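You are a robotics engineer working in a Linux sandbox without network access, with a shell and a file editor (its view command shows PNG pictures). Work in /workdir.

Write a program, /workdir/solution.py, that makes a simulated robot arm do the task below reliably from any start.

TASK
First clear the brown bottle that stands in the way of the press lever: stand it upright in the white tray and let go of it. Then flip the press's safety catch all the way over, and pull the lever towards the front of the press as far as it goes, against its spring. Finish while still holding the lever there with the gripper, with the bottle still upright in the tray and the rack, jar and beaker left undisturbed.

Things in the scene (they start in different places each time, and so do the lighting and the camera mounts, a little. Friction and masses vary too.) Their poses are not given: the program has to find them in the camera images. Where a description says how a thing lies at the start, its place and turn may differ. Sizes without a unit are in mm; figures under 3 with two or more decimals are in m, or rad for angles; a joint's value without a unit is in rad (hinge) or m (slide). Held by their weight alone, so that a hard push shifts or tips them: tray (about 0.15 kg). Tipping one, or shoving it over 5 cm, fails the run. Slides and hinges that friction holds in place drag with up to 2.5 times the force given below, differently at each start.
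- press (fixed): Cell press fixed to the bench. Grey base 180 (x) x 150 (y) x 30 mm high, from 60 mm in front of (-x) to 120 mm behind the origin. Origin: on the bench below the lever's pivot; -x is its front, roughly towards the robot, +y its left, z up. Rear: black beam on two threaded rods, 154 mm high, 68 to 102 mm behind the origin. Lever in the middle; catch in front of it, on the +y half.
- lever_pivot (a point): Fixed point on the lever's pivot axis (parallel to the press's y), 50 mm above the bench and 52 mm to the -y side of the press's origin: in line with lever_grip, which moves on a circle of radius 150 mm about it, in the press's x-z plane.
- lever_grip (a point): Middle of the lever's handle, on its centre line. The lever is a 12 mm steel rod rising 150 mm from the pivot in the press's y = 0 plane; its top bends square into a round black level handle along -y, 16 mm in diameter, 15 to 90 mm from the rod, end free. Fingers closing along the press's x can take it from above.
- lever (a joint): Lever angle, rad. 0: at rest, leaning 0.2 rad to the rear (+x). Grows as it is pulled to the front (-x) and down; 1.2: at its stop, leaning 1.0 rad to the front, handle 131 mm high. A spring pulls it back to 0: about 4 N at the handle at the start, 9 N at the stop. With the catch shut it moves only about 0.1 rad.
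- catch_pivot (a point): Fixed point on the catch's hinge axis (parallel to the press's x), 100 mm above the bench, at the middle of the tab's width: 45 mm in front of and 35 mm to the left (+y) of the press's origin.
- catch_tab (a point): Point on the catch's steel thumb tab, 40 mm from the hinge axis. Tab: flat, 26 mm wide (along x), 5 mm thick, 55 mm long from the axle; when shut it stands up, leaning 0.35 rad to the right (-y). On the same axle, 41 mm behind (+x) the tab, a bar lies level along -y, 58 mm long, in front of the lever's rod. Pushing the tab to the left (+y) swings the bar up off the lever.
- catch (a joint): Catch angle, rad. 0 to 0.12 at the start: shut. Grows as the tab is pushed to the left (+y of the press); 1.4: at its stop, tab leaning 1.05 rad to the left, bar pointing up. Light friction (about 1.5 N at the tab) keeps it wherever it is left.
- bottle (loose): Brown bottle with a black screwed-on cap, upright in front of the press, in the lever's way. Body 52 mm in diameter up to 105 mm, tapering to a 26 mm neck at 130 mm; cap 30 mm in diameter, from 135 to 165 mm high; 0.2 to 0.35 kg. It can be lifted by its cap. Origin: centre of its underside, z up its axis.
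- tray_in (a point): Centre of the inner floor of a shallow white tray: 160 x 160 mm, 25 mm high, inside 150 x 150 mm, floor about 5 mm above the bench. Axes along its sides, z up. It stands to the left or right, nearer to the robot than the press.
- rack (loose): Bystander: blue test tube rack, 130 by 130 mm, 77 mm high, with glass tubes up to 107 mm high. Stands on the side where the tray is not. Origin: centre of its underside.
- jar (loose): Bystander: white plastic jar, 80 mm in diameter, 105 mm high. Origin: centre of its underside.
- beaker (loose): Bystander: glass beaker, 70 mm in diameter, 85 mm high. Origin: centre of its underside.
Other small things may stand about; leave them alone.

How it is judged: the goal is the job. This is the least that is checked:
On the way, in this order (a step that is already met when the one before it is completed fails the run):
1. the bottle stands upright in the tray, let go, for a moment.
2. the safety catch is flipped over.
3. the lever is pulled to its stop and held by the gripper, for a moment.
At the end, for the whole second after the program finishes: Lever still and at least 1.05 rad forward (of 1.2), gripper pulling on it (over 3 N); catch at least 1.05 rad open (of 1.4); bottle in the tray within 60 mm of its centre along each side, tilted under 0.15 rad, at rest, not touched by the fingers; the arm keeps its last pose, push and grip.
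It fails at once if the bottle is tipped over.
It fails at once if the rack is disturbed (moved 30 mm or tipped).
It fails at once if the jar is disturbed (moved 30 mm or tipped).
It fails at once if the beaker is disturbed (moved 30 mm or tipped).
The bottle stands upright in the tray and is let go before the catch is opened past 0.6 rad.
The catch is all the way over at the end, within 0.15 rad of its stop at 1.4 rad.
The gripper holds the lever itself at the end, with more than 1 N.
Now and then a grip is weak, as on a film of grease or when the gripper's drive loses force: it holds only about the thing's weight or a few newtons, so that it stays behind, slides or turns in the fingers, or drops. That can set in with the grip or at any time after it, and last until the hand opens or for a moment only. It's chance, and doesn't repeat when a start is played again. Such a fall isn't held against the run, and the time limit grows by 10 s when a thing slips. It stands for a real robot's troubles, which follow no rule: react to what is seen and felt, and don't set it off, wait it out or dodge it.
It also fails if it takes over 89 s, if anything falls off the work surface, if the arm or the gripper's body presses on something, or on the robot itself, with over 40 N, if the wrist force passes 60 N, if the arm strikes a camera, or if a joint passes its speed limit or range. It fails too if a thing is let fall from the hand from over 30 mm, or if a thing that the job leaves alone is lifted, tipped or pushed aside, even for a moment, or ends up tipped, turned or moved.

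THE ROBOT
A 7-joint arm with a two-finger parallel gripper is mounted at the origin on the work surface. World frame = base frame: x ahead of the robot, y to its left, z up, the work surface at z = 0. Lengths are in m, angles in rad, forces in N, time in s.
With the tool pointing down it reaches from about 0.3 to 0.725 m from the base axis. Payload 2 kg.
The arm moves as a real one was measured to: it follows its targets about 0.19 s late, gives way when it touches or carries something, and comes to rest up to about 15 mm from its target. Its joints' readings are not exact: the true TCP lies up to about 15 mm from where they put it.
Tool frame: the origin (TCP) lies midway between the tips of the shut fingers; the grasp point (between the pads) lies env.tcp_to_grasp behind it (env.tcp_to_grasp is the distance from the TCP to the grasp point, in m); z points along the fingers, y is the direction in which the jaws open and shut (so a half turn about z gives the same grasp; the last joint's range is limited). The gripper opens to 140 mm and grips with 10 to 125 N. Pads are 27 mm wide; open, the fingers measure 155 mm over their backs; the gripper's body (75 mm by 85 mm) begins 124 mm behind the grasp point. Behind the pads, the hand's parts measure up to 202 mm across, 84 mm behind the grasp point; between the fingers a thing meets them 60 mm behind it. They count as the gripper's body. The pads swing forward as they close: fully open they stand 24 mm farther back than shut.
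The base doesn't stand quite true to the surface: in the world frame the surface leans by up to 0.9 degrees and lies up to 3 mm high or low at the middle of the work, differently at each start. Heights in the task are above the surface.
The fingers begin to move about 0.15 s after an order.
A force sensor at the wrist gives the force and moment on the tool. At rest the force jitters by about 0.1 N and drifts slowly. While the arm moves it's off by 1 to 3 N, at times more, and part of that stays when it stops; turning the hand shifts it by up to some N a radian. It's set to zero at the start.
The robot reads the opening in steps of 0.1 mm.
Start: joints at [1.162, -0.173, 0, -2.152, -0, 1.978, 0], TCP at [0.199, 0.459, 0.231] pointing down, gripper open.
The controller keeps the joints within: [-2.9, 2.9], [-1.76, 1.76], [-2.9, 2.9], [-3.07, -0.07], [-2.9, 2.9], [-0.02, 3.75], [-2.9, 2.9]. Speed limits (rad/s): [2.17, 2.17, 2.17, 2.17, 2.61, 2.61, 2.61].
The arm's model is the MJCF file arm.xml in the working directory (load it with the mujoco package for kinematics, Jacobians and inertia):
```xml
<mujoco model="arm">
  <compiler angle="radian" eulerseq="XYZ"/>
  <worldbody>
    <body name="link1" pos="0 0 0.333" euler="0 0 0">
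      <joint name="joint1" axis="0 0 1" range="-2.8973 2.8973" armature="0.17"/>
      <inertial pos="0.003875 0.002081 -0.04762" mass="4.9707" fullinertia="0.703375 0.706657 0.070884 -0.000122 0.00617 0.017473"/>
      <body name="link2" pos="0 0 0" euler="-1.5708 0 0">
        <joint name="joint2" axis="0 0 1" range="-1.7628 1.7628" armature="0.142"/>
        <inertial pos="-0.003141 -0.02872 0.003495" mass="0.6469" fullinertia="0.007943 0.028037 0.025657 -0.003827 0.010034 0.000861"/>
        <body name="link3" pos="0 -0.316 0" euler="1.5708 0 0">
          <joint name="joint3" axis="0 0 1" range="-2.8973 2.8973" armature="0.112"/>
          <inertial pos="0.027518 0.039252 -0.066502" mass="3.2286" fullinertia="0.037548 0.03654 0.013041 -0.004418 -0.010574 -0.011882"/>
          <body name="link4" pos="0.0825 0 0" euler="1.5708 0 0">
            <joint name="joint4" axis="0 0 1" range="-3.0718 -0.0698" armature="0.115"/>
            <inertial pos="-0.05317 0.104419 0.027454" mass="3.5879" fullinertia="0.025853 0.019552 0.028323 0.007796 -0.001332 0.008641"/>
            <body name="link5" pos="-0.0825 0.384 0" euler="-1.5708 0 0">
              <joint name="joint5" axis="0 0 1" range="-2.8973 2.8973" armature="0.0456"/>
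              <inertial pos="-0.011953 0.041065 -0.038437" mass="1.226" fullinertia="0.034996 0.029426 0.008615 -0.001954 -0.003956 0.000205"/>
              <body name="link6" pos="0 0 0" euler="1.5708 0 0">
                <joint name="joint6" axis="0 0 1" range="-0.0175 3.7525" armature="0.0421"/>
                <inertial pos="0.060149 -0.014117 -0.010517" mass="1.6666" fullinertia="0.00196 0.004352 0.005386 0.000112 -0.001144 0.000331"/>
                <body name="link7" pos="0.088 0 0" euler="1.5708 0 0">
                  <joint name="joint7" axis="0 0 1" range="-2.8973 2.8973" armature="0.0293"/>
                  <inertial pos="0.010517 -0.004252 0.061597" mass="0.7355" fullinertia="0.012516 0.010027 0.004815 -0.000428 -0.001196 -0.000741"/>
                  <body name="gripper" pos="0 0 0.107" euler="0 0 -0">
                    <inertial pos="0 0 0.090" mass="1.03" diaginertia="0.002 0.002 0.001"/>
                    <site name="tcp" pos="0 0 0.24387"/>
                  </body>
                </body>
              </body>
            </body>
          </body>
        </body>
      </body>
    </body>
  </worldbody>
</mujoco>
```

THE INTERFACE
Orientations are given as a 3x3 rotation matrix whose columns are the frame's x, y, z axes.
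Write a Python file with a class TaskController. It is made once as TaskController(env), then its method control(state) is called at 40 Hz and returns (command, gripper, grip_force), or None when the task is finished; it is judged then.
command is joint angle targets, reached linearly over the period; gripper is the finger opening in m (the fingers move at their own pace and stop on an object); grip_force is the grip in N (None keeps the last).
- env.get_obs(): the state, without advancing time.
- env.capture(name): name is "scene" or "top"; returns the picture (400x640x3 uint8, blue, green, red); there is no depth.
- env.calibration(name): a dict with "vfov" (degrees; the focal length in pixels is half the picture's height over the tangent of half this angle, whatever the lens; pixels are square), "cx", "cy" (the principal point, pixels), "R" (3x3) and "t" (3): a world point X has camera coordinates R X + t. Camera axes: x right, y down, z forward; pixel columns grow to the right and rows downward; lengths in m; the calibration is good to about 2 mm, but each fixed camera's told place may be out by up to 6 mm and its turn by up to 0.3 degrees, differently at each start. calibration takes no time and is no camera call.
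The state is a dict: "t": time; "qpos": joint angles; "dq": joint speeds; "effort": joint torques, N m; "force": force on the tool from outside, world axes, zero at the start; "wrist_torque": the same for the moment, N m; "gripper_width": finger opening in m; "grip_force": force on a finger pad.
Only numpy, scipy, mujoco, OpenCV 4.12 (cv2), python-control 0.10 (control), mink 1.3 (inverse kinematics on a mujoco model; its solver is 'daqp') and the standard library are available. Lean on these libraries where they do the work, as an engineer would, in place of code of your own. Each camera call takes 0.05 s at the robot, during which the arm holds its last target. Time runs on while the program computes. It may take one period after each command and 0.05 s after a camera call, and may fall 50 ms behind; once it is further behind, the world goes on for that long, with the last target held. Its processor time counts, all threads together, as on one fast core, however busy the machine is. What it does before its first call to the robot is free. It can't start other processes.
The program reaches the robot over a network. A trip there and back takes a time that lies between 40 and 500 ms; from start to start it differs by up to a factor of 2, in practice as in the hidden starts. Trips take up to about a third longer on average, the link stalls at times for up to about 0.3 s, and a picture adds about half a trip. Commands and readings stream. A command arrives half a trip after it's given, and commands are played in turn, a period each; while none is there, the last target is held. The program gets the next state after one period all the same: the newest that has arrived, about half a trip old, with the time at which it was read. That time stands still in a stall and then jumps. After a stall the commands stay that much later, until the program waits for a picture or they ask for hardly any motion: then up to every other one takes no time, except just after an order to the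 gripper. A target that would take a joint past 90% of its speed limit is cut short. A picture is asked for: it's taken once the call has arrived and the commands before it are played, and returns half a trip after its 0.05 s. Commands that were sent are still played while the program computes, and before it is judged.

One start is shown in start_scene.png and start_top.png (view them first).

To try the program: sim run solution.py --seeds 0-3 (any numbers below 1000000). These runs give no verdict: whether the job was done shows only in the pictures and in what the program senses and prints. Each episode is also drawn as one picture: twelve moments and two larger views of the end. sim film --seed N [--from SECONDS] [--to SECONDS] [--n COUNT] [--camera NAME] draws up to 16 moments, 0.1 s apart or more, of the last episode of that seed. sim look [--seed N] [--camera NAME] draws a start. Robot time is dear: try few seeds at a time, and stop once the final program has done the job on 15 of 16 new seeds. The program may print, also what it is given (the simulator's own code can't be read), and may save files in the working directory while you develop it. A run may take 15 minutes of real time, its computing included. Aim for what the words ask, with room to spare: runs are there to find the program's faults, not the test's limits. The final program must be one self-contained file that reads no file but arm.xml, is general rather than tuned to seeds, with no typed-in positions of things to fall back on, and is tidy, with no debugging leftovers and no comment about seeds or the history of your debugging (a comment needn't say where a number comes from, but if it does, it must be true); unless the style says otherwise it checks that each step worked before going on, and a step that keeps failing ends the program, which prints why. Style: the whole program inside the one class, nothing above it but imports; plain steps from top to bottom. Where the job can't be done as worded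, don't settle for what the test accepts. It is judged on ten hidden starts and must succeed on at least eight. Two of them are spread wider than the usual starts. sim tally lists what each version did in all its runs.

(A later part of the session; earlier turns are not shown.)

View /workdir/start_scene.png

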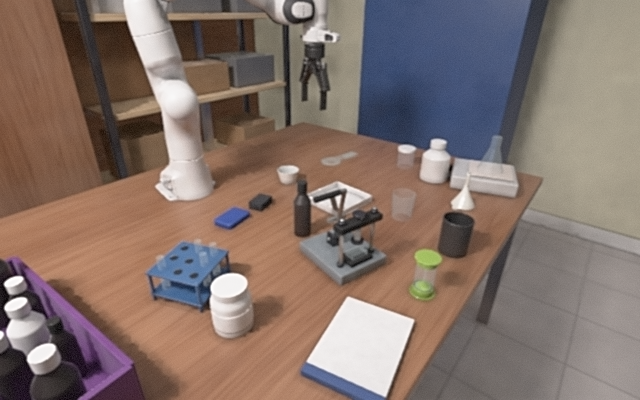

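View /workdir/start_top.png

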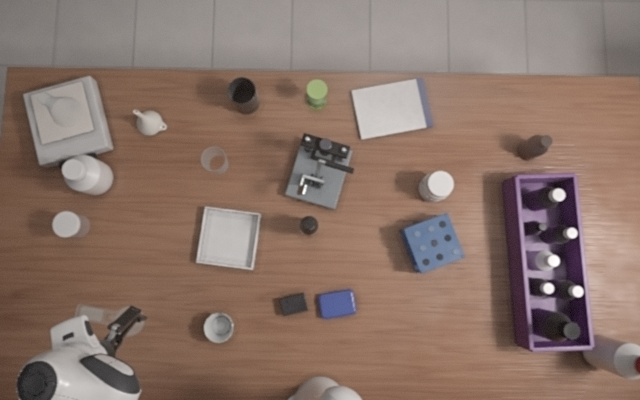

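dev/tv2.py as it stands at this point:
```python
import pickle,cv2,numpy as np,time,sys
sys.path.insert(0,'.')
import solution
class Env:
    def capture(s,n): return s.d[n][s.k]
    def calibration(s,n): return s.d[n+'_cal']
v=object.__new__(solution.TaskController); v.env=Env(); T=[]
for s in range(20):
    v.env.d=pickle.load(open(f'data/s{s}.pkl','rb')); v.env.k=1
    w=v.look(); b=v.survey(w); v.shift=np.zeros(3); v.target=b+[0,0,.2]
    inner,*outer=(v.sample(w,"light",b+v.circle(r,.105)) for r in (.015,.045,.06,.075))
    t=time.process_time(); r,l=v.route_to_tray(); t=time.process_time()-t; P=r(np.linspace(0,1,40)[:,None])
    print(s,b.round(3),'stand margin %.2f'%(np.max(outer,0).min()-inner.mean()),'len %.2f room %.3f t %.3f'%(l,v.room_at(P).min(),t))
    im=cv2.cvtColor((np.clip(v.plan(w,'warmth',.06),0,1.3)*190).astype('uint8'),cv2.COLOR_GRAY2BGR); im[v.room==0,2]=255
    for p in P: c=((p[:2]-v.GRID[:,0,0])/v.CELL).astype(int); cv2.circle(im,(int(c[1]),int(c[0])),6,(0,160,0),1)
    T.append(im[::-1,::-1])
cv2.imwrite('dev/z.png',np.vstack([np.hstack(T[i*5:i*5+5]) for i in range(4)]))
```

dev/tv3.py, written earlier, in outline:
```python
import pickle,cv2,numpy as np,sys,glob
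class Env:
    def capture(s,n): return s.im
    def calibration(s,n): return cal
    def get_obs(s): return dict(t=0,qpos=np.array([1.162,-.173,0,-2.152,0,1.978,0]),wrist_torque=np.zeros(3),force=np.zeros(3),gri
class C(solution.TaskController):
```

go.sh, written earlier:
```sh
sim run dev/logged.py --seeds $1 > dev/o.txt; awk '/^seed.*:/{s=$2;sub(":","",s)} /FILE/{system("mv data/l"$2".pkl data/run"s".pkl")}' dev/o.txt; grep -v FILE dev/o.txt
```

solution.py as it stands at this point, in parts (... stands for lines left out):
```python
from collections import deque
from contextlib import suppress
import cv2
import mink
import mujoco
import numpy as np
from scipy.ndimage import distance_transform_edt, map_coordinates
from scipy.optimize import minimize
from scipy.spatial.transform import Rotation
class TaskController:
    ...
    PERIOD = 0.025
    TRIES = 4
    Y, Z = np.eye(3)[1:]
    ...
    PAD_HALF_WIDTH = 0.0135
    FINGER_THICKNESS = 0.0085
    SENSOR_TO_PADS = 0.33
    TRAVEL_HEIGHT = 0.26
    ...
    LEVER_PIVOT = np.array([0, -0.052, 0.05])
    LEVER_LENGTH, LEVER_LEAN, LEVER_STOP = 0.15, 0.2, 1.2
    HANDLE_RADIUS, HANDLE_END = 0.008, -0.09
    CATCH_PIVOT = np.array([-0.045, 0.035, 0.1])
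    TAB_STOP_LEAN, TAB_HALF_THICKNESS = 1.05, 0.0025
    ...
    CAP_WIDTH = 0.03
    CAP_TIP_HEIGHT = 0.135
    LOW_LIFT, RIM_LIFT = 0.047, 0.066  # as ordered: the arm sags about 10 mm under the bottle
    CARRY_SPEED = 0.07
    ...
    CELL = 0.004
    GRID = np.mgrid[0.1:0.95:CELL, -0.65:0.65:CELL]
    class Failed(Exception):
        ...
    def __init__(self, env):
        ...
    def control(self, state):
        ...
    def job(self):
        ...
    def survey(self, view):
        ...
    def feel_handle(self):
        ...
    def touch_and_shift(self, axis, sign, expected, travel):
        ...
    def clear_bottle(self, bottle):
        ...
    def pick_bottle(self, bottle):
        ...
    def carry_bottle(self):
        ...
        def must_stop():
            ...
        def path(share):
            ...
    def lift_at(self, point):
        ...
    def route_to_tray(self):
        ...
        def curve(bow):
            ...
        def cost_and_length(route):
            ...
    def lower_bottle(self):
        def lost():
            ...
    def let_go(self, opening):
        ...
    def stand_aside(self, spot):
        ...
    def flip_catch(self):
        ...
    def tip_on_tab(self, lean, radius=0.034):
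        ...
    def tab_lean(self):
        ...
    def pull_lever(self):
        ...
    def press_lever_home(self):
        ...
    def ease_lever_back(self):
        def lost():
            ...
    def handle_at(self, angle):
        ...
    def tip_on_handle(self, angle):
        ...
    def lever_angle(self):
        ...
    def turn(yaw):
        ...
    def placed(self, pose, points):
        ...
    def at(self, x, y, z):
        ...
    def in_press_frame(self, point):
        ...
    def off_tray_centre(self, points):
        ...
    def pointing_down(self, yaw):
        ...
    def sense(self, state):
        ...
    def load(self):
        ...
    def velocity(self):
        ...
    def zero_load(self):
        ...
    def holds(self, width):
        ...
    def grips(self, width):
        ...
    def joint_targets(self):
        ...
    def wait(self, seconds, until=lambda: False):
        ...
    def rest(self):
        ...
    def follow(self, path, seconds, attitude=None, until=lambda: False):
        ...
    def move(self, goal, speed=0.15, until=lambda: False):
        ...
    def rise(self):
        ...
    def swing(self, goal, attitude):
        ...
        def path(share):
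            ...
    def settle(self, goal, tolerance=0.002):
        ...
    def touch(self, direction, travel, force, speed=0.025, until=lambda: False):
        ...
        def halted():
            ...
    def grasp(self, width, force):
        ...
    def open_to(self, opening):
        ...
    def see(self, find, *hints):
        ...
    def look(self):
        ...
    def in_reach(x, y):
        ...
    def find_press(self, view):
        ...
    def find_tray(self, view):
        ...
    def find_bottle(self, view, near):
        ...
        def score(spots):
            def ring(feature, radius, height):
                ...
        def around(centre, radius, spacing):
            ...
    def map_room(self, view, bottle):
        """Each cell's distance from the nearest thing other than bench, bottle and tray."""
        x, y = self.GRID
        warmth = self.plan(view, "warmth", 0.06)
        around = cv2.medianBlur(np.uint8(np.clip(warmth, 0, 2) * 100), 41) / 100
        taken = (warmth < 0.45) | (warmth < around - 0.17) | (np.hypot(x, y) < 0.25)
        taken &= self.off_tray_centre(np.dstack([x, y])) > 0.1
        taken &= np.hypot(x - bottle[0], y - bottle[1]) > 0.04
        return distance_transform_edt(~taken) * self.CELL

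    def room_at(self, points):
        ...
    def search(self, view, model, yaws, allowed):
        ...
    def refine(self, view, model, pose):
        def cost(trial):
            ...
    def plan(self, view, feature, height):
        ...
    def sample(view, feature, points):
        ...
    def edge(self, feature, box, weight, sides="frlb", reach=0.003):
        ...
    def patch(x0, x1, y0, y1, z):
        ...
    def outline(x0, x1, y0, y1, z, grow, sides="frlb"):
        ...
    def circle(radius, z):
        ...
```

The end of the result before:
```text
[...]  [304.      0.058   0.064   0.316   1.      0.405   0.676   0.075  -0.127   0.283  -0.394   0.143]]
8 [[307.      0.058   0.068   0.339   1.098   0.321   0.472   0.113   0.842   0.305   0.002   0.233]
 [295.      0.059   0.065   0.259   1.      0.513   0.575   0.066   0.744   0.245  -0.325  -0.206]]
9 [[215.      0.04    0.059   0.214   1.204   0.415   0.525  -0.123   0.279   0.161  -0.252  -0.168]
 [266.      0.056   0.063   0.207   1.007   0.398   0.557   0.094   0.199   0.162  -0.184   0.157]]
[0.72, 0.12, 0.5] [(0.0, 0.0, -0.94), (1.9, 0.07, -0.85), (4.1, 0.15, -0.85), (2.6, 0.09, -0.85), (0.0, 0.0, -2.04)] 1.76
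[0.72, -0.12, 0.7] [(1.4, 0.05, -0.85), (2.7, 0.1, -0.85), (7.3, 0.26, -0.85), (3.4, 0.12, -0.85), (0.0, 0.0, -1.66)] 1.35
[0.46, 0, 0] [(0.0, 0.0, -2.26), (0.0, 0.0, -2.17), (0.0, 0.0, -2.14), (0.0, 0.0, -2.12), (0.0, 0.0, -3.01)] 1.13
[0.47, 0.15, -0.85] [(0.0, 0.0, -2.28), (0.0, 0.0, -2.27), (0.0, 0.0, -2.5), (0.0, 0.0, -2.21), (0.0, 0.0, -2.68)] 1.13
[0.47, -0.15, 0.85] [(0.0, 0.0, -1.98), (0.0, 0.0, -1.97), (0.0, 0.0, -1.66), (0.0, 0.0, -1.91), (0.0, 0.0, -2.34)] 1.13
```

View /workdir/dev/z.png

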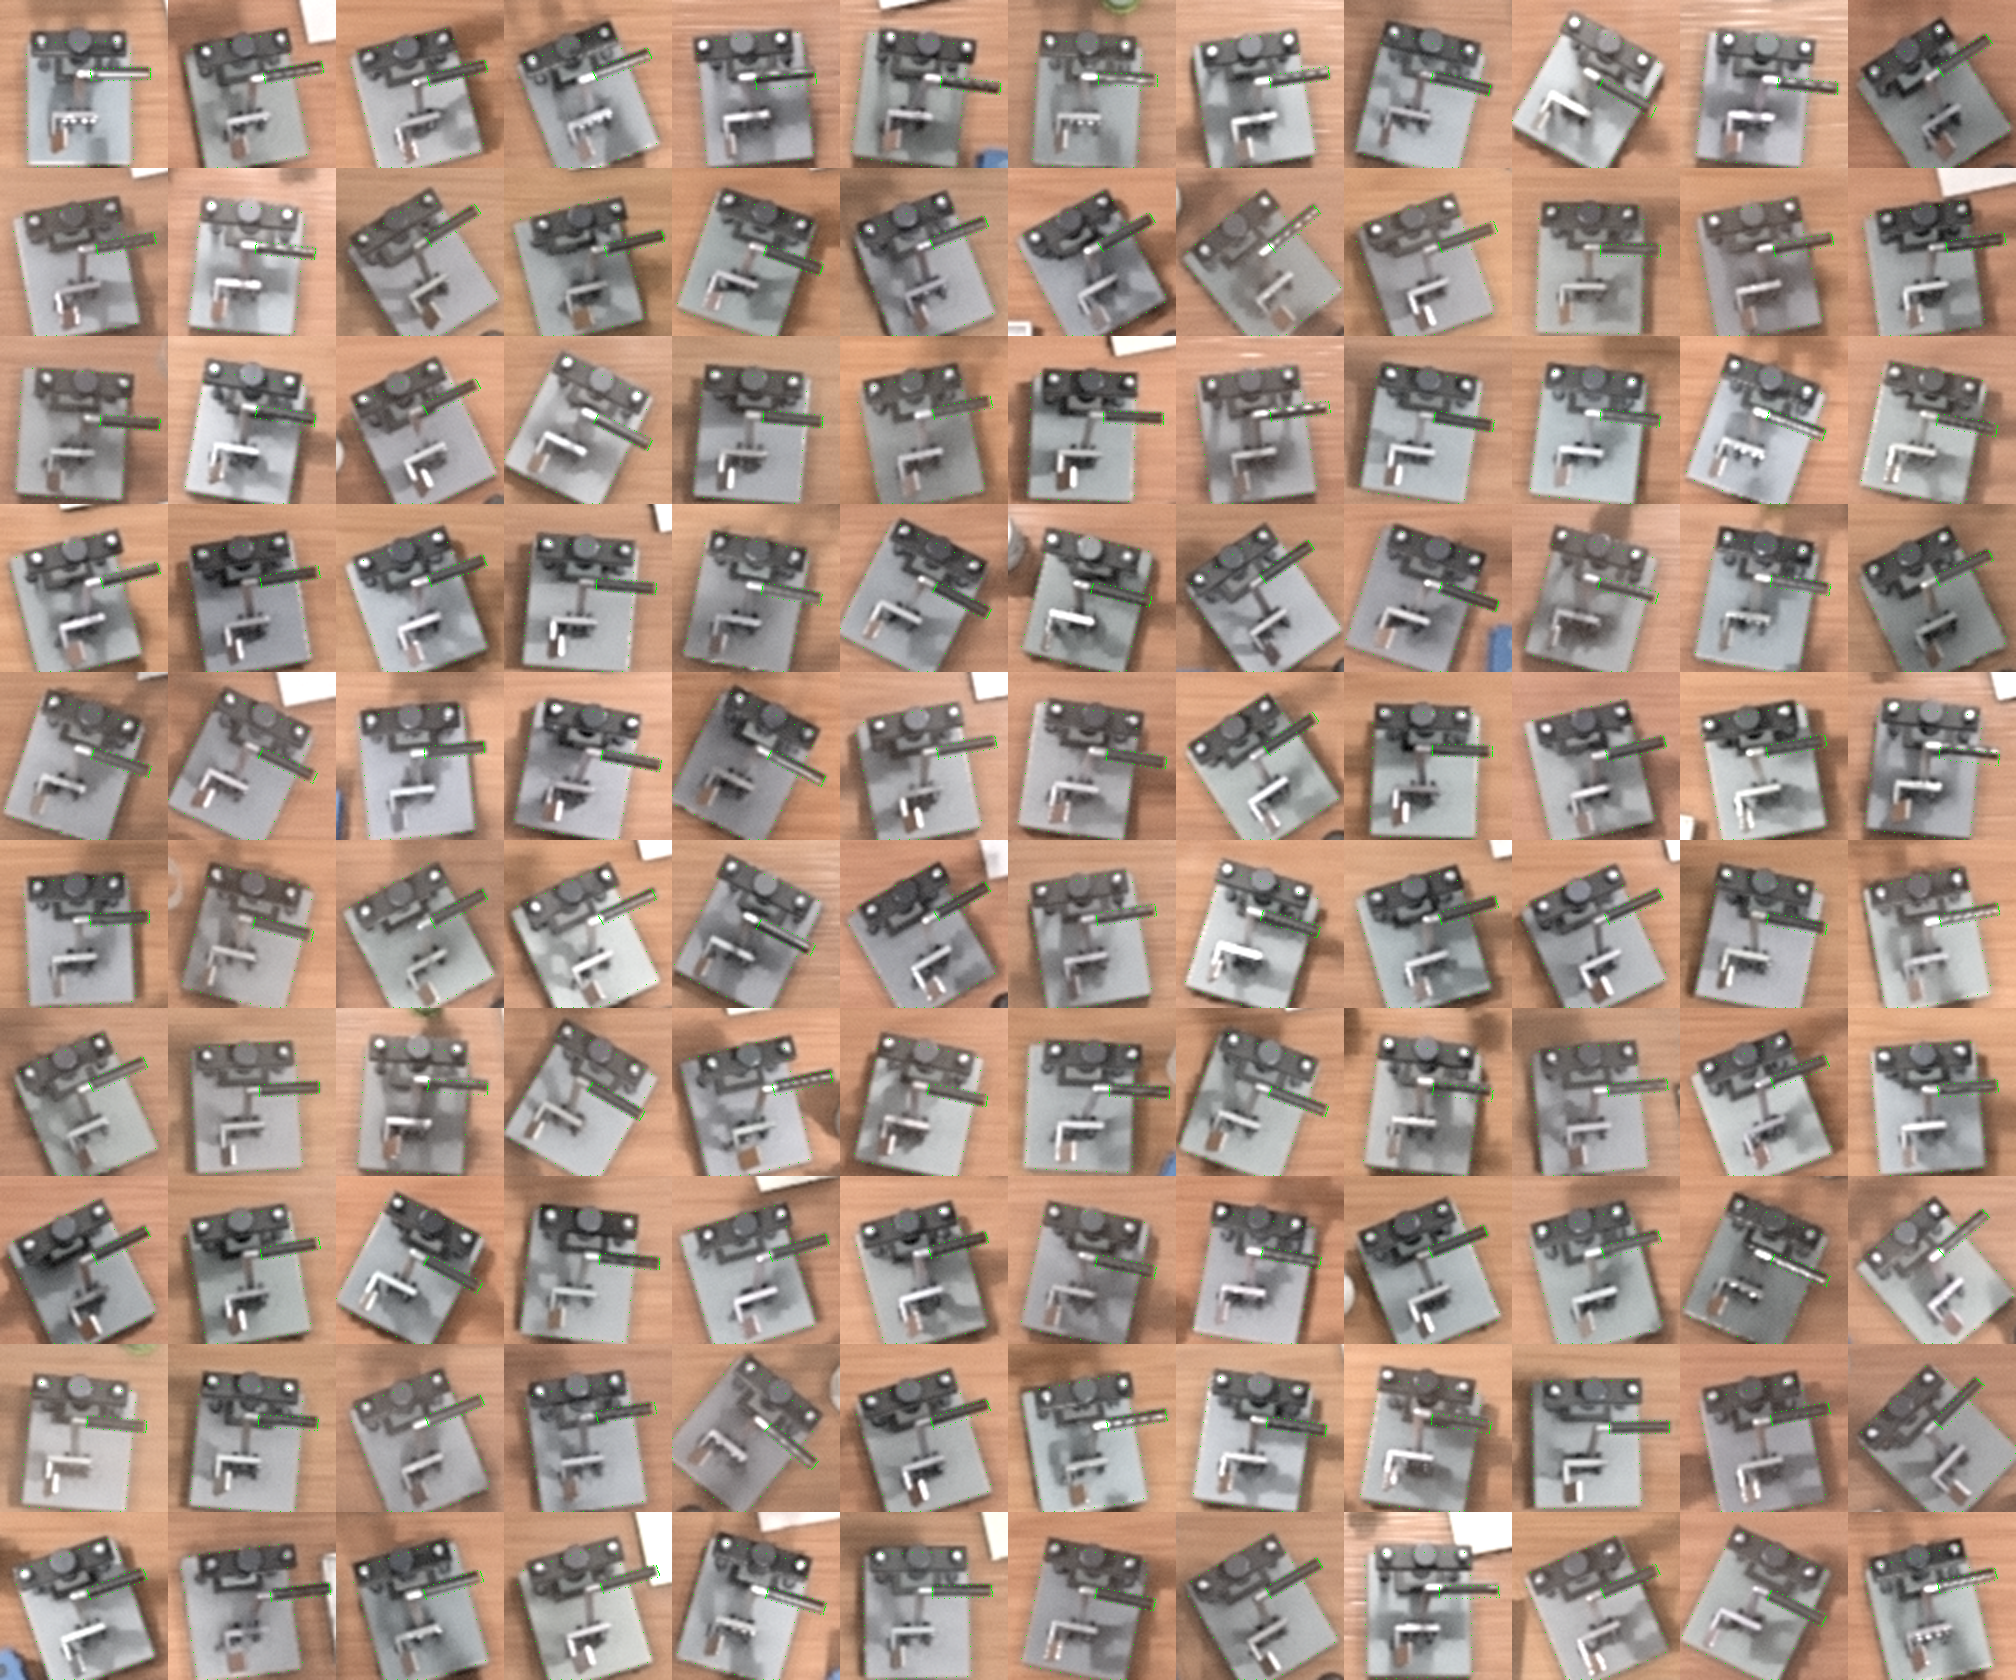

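```bash
cd /workdir; python - <<'E'
exec(open('dev/ed.py').read())
rep('np.clip(warmth, 0, 2) * 100','np.clip(warmth, 0, 1) * 100')
rep('y - bottle[1]) > 0.04','y - bottle[1]) > 0.048')
save()
E
python dev/tv4.py | head -8; python dev/tv2.py >/dev/null; sh dev/go.sh 307,219,267,276
```

View /workdir/dev/z.png

```text
[200.      0.013   0.052   0.168   1.      0.321   0.472  -0.154  -0.669   0.161  -0.394  -0.502]
[319.      0.063   0.07    0.548   1.267   0.541   0.694   0.166   0.842   0.53    0.209   0.497]
1 [[209.      0.013   0.06    0.443   1.057   0.382   0.536   0.028  -0.474   0.415   0.109  -0.365]
 [206.      0.048   0.054   0.328   1.007   0.411   0.623   0.065  -0.004   0.304  -0.309   0.217]]
2 [[236.      0.048   0.052   0.21    1.026   0.504   0.578  -0.129   0.287   0.196  -0.135  -0.233]
 [280.      0.048   0.053   0.354   1.007   0.432   0.596   0.073  -0.091   0.323  -0.3     0.26 ]]
4 [[219.      0.061   0.066   0.548   1.267   0.342   0.523   0.027   0.737   0.433   0.209   0.252]
 [238.      0.048   0.055   0.436   1.267   0.5     0.597   0.02    0.387   0.325  -0.373  -0.257]]
seed 307: ran (50.76 s, 0.53 s of it while the program computed)
  peaks (forces smoothed over 0.04 s; joint_speed as a share of its limit): {'wrist_N': 21.44, 'joint_speed': 0.43}
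  printed:
    bottle [458.0, 17.8, 0.0] rel near [10.0, -9.6] rel tray [103.1, -290.3]
     14.6 feel_handle None tcp [29.4, -108.9, 194.9] load [-0.2, 0.1, -0.7] w -0.0 [-1.5, -14.7, 5.0]
     19.3 grasp True tcp [-125.9, -51.1, 135.9] load [0.6, 1.1, 1.5] w 27.5 
     20.6 pick_bottle True tcp [-121.9, -54.8, 169.4] load [-0.1, -0.0, -3.3] w 27.5 
     26.5 carry_bottle None tcp [-10.4, 227.2, 173.5] load [0.4, 0.1, -3.6] w 27.5 
     28.3 lower_bottle None tcp [-4.2, 226.7, 145.5] load [-2.6, 0.3, 6.5] w 27.5 
    bottle [353.0, 293.9, 0.0] rel near [-0.8, -8.4] rel tray [-1.9, -14.2]
      tab 1.09 [-42.0, 54.5, 117.6] [-2.0, -1.8, 8.5]
     38.8 flip_catch None tcp [-37.8, 48.7, 224.7] load [-0.1, 0.0, 0.8] w -0.0 
     42.6 grasp True tcp [29.0, -50.2, 176.5] load [0.0, 1.4, 0.4] w 14.0 
     49.0 press_lever_home True tcp [-127.5, -49.5, 108.4] load [18.8, 8.1, 9.6] w 13.9 1.23
    Done after 49.0 s: holding the lever at its stop.
seed 219: ran (54.24 s, 0.52 s of it while the program computed)
  peaks (forces smoothed over 0.04 s; joint_speed as a share of its limit): {'wrist_N': 21.68, 'joint_speed': 0.44}
  printed:
    bottle [459.7, -52.8, 0.0] rel near [-8.4, 12.8] rel tray [-87.9, -423.1]
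     15.7 feel_handle None tcp [31.4, -110.2, 227.9] load [-0.0, 0.0, -0.9] w -0.0 [5.6, -15.6, 2.6]
     19.7 grasp True tcp [-124.8, -20.9, 135.7] load [-0.1, 0.7, 1.7] w 27.5 
     21.0 pick_bottle True tcp [-121.1, -24.7, 172.2] load [-0.0, 0.0, -2.3] w 27.5 
     29.8 carry_bottle None tcp [205.0, 253.5, 174.1] load [0.3, 0.1, -2.4] w 27.5 
     31.7 lower_bottle None tcp [205.8, 253.3, 144.4] load [-1.8, 0.7, 4.6] w 27.5 
    bottle [542.6, 360.2, 0.0] rel near [-2.4, -8.4] rel tray [-5.0, -10.0]
      tab 1.12 [-41.2, 54.5, 116.5] [-1.8, -0.7, 10.2]
     42.5 flip_catch None tcp [-36.8, 48.4, 218.0] load [-0.0, 0.0, 0.3] w 0.0 
     46.2 grasp True tcp [28.8, -49.8, 176.4] load [0.5, 1.3, 1.1] w 14.3 
     52.6 press_lever_home True tcp [-127.9, -47.4, 110.0] load [17.8, 8.7, 12.1] w 13.9 1.23
    Done after 52.6 s: holding the lever at its stop.
seed 267: ran (52.97 s, 0.47 s of it while the program computed)
  peaks (forces smoothed over 0.04 s; joint_speed as a share of its limit): {'wrist_N': 21.32, 'joint_speed': 0.43}
  printed:
    bottle [572.0, 104.3, 0.0] rel near [8.4, 10.8] rel tray [174.2, -180.0]
     16.2 feel_handle None tcp [30.8, -110.5, 226.0] load [-0.0, -0.0, -0.1] w -0.0 [15.6, -6.6, 5.6]
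     21.6 grasp True tcp [-120.8, -24.4, 136.1] load [0.2, 0.5, -0.5] w 27.5 
     22.8 pick_bottle True tcp [-113.0, -20.8, 172.7] load [0.1, 0.0, -2.3] w 27.5 
     27.4 carry_bottle None tcp [-335.1, 99.5, 176.3] load [0.2, 0.4, -2.7] w 27.5 
     29.5 lower_bottle None tcp [-337.6, 96.7, 142.5] load [-1.4, -2.7, 6.1] w 27.5 
    bottle [394.1, 270.6, 0.0] rel near [-1.2, -8.0] rel tray [-3.7, -13.8]
      tab 1.1 [-48.9, 54.9, 117.1] [-2.7, -2.9, 7.9]
     40.4 flip_catch None tcp [-48.8, 49.3, 230.6] load [-0.2, -0.0, 0.9] w -0.0 
     44.4 grasp True tcp [29.4, -52.1, 175.5] load [-0.3, -0.1, 0.2] w 14.0 
     51.3 press_lever_home True tcp [-126.3, -46.7, 107.9] load [19.4, -2.5, 8.8] w 14.0 1.23
    Done after 51.3 s: holding the lever at its stop.
seed 276: ran (53.02 s, 0.51 s of it while the program computed)
  peaks (forces smoothed over 0.04 s; joint_speed as a share of its limit): {'wrist_N': 21.79, 'joint_speed': 0.48}
  printed:
    bottle [453.4, -211.5, 0.0] rel near [-0.4, -2.8] rel tray [96.3, -443.2]
     16.2 feel_handle None tcp [31.0, -109.5, 229.9] load [-0.0, 0.0, -0.5] w -0.0 [10.6, -11.1, 2.5]
     20.1 grasp True tcp [-127.9, -38.3, 135.1] load [-0.1, 1.0, 0.4] w 27.7 
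     21.4 pick_bottle True tcp [-123.7, -41.7, 171.7] load [-0.1, 0.1, -2.5] w 27.7 
     28.9 carry_bottle None tcp [-122.4, 407.5, 175.7] load [0.3, 0.3, -2.7] w 27.7 
     30.8 lower_bottle None tcp [-116.2, 409.3, 143.2] load [-1.5, -0.4, 4.3] w 27.7 
    bottle [350.3, 210.3, 0.0] rel near [-5.2, -16.4] rel tray [-6.9, -21.3]
      tab 1.09 [-41.1, 54.3, 117.4] [-1.7, -1.1, 9.2]
     41.1 flip_catch None tcp [-37.1, 49.1, 232.2] load [-0.1, 0.1, 0.7] w -0.0 
     44.8 grasp True tcp [28.9, -49.8, 176.2] load [0.3, 1.0, 0.4] w 14.3 
     51.4 press_lever_home True tcp [-128.0, -47.9, 110.5] load [17.9, 8.1, 11.9] w 14.0 1.24
    Done after 51.4 s: holding the lever at its stop.
seed 219 drawn, picture: /workdir/pics/film_46_219.png
seed 267 drawn, picture: /workdir/pics/film_46_267.png
seed 276 drawn, picture: /workdir/pics/film_46_276.png
seed 307 drawn, picture: /workdir/pics/film_46_307.png
4 run
```

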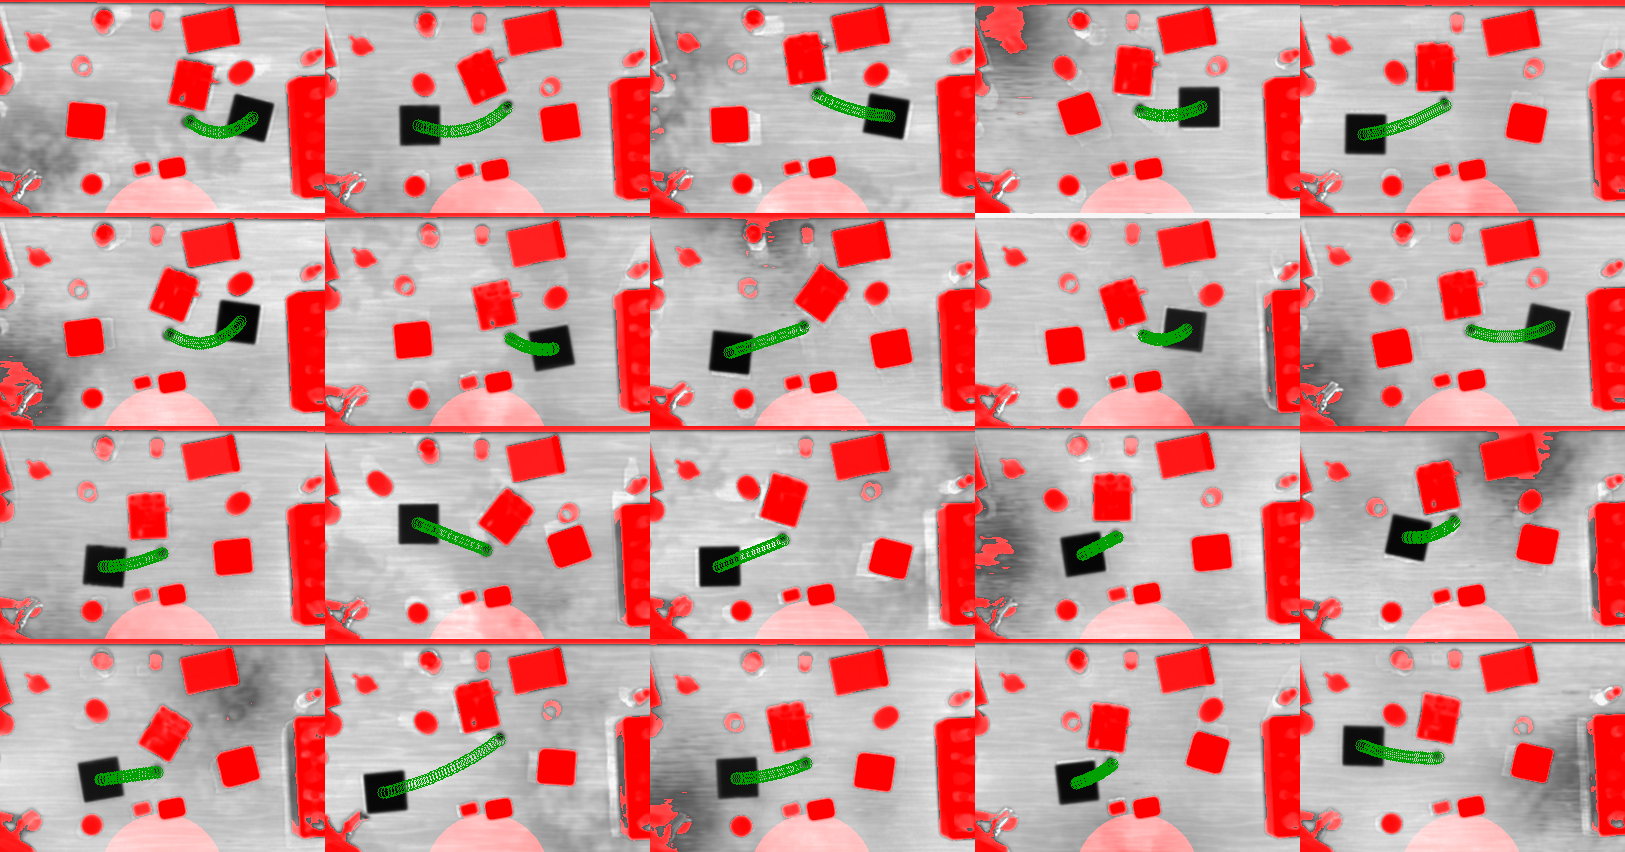

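```bash
cd /workdir; python - <<'E'
import sys; sys.path.insert(0,'dev')
from tv3 import *
v=C(Env()); v.env.im=im=cv2.imread('looks/209.png'); v.sc=[]; w=v.look(); b=v.survey(w); v.target=b; r,l=v.route_to_tray(); P=r(np.linspace(0,1,40)[:,None]); print(v.room_at(P).round(3))
im=cv2.cvtColor((np.clip(v.plan(w,'warmth',.06),0,1.3)*190).astype('uint8'),cv2.COLOR_GRAY2BGR); im[v.room==0]=(0,0,255)
for p in P: c=((p[:2]-v.GRID[:,0,0])/v.CELL).astype(int); im[c[0],c[1]]=(0,160,0)
cv2.imwrite('dev/z.png',cv2.resize(im[::-1,::-1],None,fx=3,fy=3,interpolation=0))
E
```

View /workdir/dev/z.png

View /workdir/pics/film_46_219.png

```text
[0.065 0.062 0.06  0.058 0.056 0.056 0.058 0.061 0.065 0.069 0.075 0.082
 0.086 0.083 0.081 0.079 0.079 0.08  0.081 0.085 0.089 0.095 0.09  0.079
 0.068 0.058 0.047 0.037 0.027 0.018 0.013 0.015 0.022 0.032 0.043 0.054
 0.066 0.078 0.09  0.102]
```

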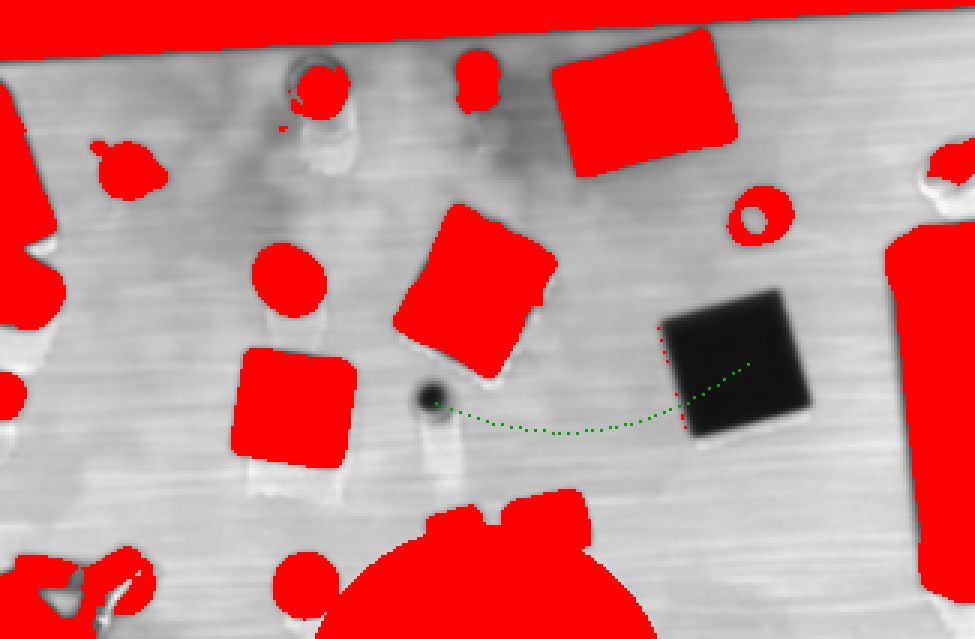

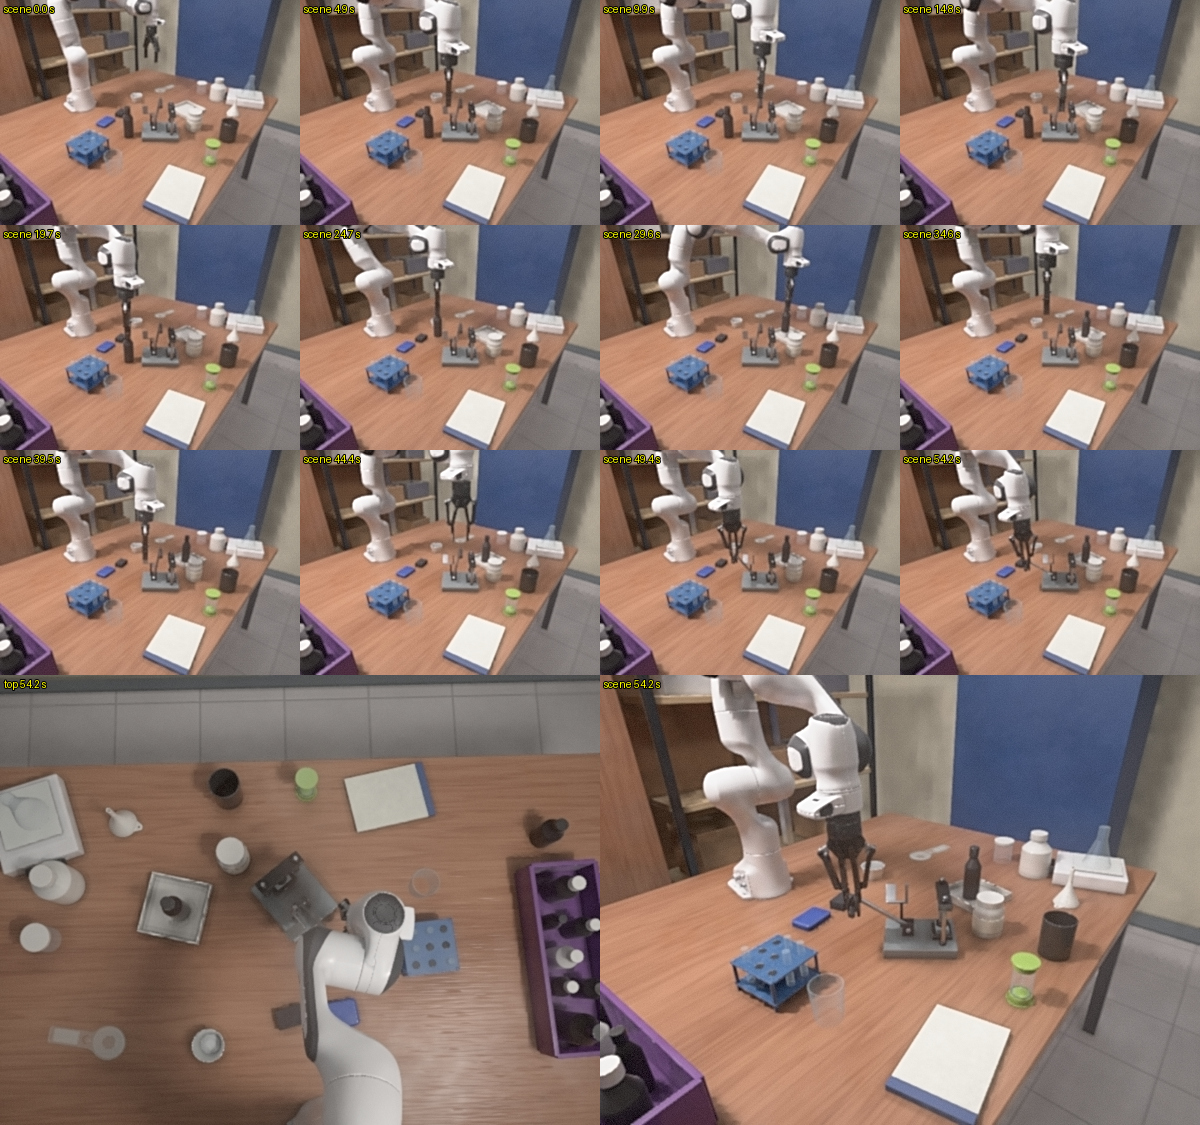

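```bash
cd /workdir; sed -i 's/np.dstack(\[x, y\])) > 0.1$/np.dstack([x, y])) > 0.11/' solution.py; sed -n '/- seeing/,$p' solution.py; sim run solution.py --seeds 1000-1003; sim run solution.py --seeds 1004-1007
```

```text
    # ---------------------------------------------------------------- seeing

    def see(self, find, *hints):
        """Runs a finder on fresh pictures until it succeeds."""
        for _ in range(self.TRIES - 1):
            with suppress(self.Failed):
                return find(self.look(), *hints)
        return find(self.look(), *hints)

    def look(self):
        """The top camera's picture as maps that tell things from the wooden bench in any light."""
        picture = self.env.capture("top").astype(np.float32)
        light = picture.mean(axis=2) + 5
        warmth = (picture[..., 2] - picture[..., 0]) / light
        middle = np.s_[120:340, 140:500]
        light = np.log(light / np.median(light[middle]))
        warmth /= np.median(warmth[middle])
        return {"camera": self.env.calibration("top"),
                "light": cv2.GaussianBlur(light, (0, 0), 0.6),
                "warmth": cv2.GaussianBlur(warmth, (0, 0), 1.0),
                "grey": np.clip(1 - np.abs(warmth), 0, 1),
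                "dark": np.clip(-light / 0.6, 0, 1),
                "bright": np.clip(light / 0.3, 0, 1)}

    @staticmethod
    def in_reach(x, y):
        return (np.hypot(x, y) > 0.27) & (np.hypot(x, y) < 0.8)

    def find_press(self, view):
        base = (-0.06, 0.12, -0.075, 0.075, 0.03)
        beam = (0.068, 0.102, -0.062, 0.062, 0.154)
        handle = (0.022, 0.038, -0.09, -0.015, 0.197)
        model = [("grey", self.patch(*base), 1), ("grey", self.outline(*base, 0.012, "frl"), -1),
                 ("dark", self.patch(*beam), 0.7), ("dark", self.patch(*handle), 0.3),
                 ("dark", self.patch(-0.06, 0, -0.075, 0.075, 0.03), -0.5)]
        score, pose = self.search(view, model, np.arange(-1.2, 1.21, 0.1),
                                  lambda x, y: self.in_reach(x, y) & (np.abs(y) < 0.7 * x))
        if score < 0.7:
            raise self.Failed("the press is not to be seen")
        edges = (self.edge("grey", base, 1, "frl", 0.005) + self.edge("light", beam, -0.5, "rlb")
                 + self.edge("light", handle, -0.5, "frb"))
        return self.refine(view, edges, pose)

    def find_tray(self, view):
        rim = (-0.08, 0.08, -0.08, 0.08, 0.025)
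        model = [(feature, points, weight) for feature in ("grey", "bright")
                 for points, weight in ((self.patch(*rim), 0.5), (self.outline(*rim, 0.012), -0.5))]
        score, pose = self.search(view, model, np.arange(-0.8, 0.8, 0.1),
                                  lambda x, y: self.in_reach(x, y) & (x < self.press[0] + 0.1))
        if score < 0.45:
            raise self.Failed("the tray is not to be seen")
        return self.refine(view, self.edge("light", rim, 1), pose)

    def find_bottle(self, view, near):
        """By an edge all round its dark shoulder, and a grey cap within; a shadow has neither."""
        def score(spots):
            def ring(feature, radius, height):
                return self.sample(view, feature, spots[:, None] + self.circle(radius, height))

            shoulder = np.tanh((ring("light", 0.029, 0.105) - ring("light", 0.023, 0.105)) / 0.2)
            cap = np.tanh((ring("light", 0.011, 0.165) - ring("light", 0.018, 0.165)) / 0.2).clip(0)
            return shoulder.mean(axis=1), (cap + ring("grey", 0.007, 0.165)).mean(axis=1)

        def around(centre, radius, spacing):
            x, y = np.mgrid[-radius:radius:spacing, -radius:radius:spacing]
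            return np.column_stack([centre[0] + x.ravel(), centre[1] + y.ravel(), np.zeros(x.size)])

        spots = around(near, 0.06, 0.002)
        edge, cap = score(spots)
        spots = around(spots[np.argmax(edge + 0.6 * cap)], 0.004, 0.0004)
        edge, _ = score(spots)
        bottle = spots[edge.argmax()]
        # Against the white tray, only a lying bottle lacks much of its round edge.
        if edge.max() < (0.7 if self.off_tray_centre(bottle) < 0.08 else 0.3):
            raise self.Failed("the bottle is not to be seen standing")
        return bottle

    def map_room(self, view, bottle):
        """Each cell's distance from the nearest thing other than bench, bottle and tray."""
        x, y = self.GRID
        warmth = self.plan(view, "warmth", 0.06)
        around = cv2.medianBlur(np.uint8(np.clip(warmth, 0, 1) * 100), 41) / 100
        taken = (warmth < 0.45) | (warmth < around - 0.17) | (np.hypot(x, y) < 0.25)
        taken &= self.off_tray_centre(np.dstack([x, y])) > 0.11
        taken &= np.hypot(x - bottle[0], y - bottle[1]) > 0.048
        return distance_transform_edt(~taken) * self.CELL

    def room_at(self, points):
        cells = (np.atleast_2d(points)[:, :2] - self.GRID[:, 0, 0]) / self.CELL
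        return map_coordinates(self.room, cells.T, order=1).squeeze()

    def search(self, view, model, yaws, allowed):
        """Best score and pose on the grid. A model is a list of (map, level points, weight)."""
        x, y = self.GRID
        half = 40
        layers = {(feature, points[0, 2]) for feature, points, _ in model}
        plans = {layer: self.plan(view, *layer) for layer in layers}
        barred = ~allowed(x, y)
        best = (-np.inf, None)
        for yaw in yaws:
            kernels = {layer: np.zeros((2 * half + 1, 2 * half + 1), np.float32) for layer in layers}
            for feature, points, weight in model:
                rows, columns, _ = (np.rint(points @ self.turn(yaw).T / self.CELL).astype(int) + half).T
                np.add.at(kernels[feature, points[0, 2]], (rows, columns), weight / len(points))
            score = sum(cv2.filter2D(plans[layer], -1, kernels[layer], borderType=cv2.BORDER_REPLICATE)
                        for layer in layers)
            score[barred] = -np.inf
            peak = np.unravel_index(score.argmax(), score.shape)
            if score[peak] > best[0]:
                best = (score[peak], np.array([x[peak], y[peak], yaw]))
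        return best

    def refine(self, view, model, pose):
        def cost(trial):
            return -sum(weight * self.sample(view, feature, self.placed(trial, points)).mean()
                        for feature, points, weight in model)

        simplex = pose + np.vstack([np.zeros(3), np.diag([0.003, 0.003, 0.04])])
        return minimize(cost, pose, method="Nelder-Mead",
                        options={"initial_simplex": simplex, "xatol": 3e-4, "fatol": 1e-3}).x

    def plan(self, view, feature, height):
        """A map as it falls on the grid at a height."""
        x, y = self.GRID
        return self.sample(view, feature, np.dstack([x, y, np.full(x.shape, height)]))

    @staticmethod
    def sample(view, feature, points):
        camera, image = view["camera"], view[feature]
        focal = image.shape[0] / 2 / np.tan(np.radians(camera["vfov"]) / 2)
        x, y, z = np.moveaxis(points @ camera["R"].T + camera["t"], -1, 0)
        return map_coordinates(image, [focal * y / z + camera["cy"], focal * x / z + camera["cx"]],
                               order=1, mode="nearest")

    def edge(self, feature, box, weight, sides="frlb", reach=0.003):
        """Model of a step in a map across a box's sides."""
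        return [(feature, self.outline(*box, -reach, sides), weight),
                (feature, self.outline(*box, reach, sides), -weight)]

    @staticmethod
    def patch(x0, x1, y0, y1, z):
        x, y = np.meshgrid(np.arange(x0, x1 + 1e-6, 0.004), np.arange(y0, y1 + 1e-6, 0.004))
        return np.column_stack([x.ravel(), y.ravel(), np.full(x.size, z)])

    @staticmethod
    def outline(x0, x1, y0, y1, z, grow, sides="frlb"):
        """Points along a box's front, right, left and back, moved outwards by grow."""
        x, y = np.linspace(x0, x1, 22)[1:-1], np.linspace(y0, y1, 22)[1:-1]
        lines = {"f": (x0 - grow, y), "r": (x, y0 - grow), "l": (x, y1 + grow), "b": (x1 + grow, y)}
        return np.vstack([np.column_stack(np.broadcast_arrays(*lines[side], z)) for side in sides])

    @staticmethod
    def circle(radius, z):
        angle = np.linspace(0, 2 * np.pi, 36, endpoint=False)
        return np.column_stack([radius * np.cos(angle), radius * np.sin(angle), np.full(36, z)])
seed 1000: ran (52.34 s, 0.53 s of it while the program computed)
  peaks (forces smoothed over 0.04 s; joint_speed as a share of its limit): {'wrist_N': 21.82, 'joint_speed': 0.43}
  printed:
    Done after 51.0 s: holding the lever at its stop.
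seed 1001: ran (65.42 s, 0.52 s of it while the program computed)
  peaks (forces smoothed over 0.04 s; joint_speed as a share of its limit): {'wrist_N': 21.59, 'joint_speed': 0.43}
  printed:
    No firm hold of the bottle at 24.6 s.
    Done after 64.0 s: holding the lever at its stop.
seed 1002: ran (51.43 s, 0.56 s of it while the program computed)
  peaks (forces smoothed over 0.04 s; joint_speed as a share of its limit): {'wrist_N': 22.43, 'joint_speed': 0.49}
  printed:
    Done after 50.0 s: holding the lever at its stop.
seed 1003: ran (48.32 s, 0.43 s of it while the program computed)
  peaks (forces smoothed over 0.04 s; joint_speed as a share of its limit): {'wrist_N': 22.72, 'joint_speed': 0.43}
  printed:
    Done after 47.0 s: holding the lever at its stop.
seed 1000 drawn, picture: /workdir/pics/film_50_1000.png
seed 1001 drawn, picture: /workdir/pics/film_50_1001.png
seed 1002 drawn, picture: /workdir/pics/film_50_1002.png
seed 1003 drawn, picture: /workdir/pics/film_50_1003.png
4 run
seed 1004: ran (54.3 s, 0.53 s of it while the program computed)
  peaks (forces smoothed over 0.04 s; joint_speed as a share of its limit): {'wrist_N': 21.46, 'joint_speed': 0.59}
  printed:
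    Done after 52.9 s: holding the lever at its stop.
seed 1005: ran (54.27 s, 0.6 s of it while the program computed)
  peaks (forces smoothed over 0.04 s; joint_speed as a share of its limit): {'wrist_N': 20.88, 'joint_speed': 0.58}
  printed:
    Done after 52.9 s: holding the lever at its stop.
seed 1006: ran (53.0 s, 0.44 s of it while the program computed)
  peaks (forces smoothed over 0.04 s; joint_speed as a share of its limit): {'wrist_N': 21.71, 'joint_speed': 0.44}
  printed:
    Done after 51.6 s: holding the lever at its stop.
seed 1007: ran (54.58 s, 0.53 s of it while the program computed)
  peaks (forces smoothed over 0.04 s; joint_speed as a share of its limit): {'wrist_N': 22.85, 'joint_speed': 0.43}
  printed:
    Done after 53.2 s: holding the lever at its stop.
seed 1004 drawn, picture: /workdir/pics/film_54_1004.png
seed 1005 drawn, picture: /workdir/pics/film_54_1005.png
seed 1006 drawn, picture: /workdir/pics/film_54_1006.png
seed 1007 drawn, picture: /workdir/pics/film_54_1007.png
4 run
```

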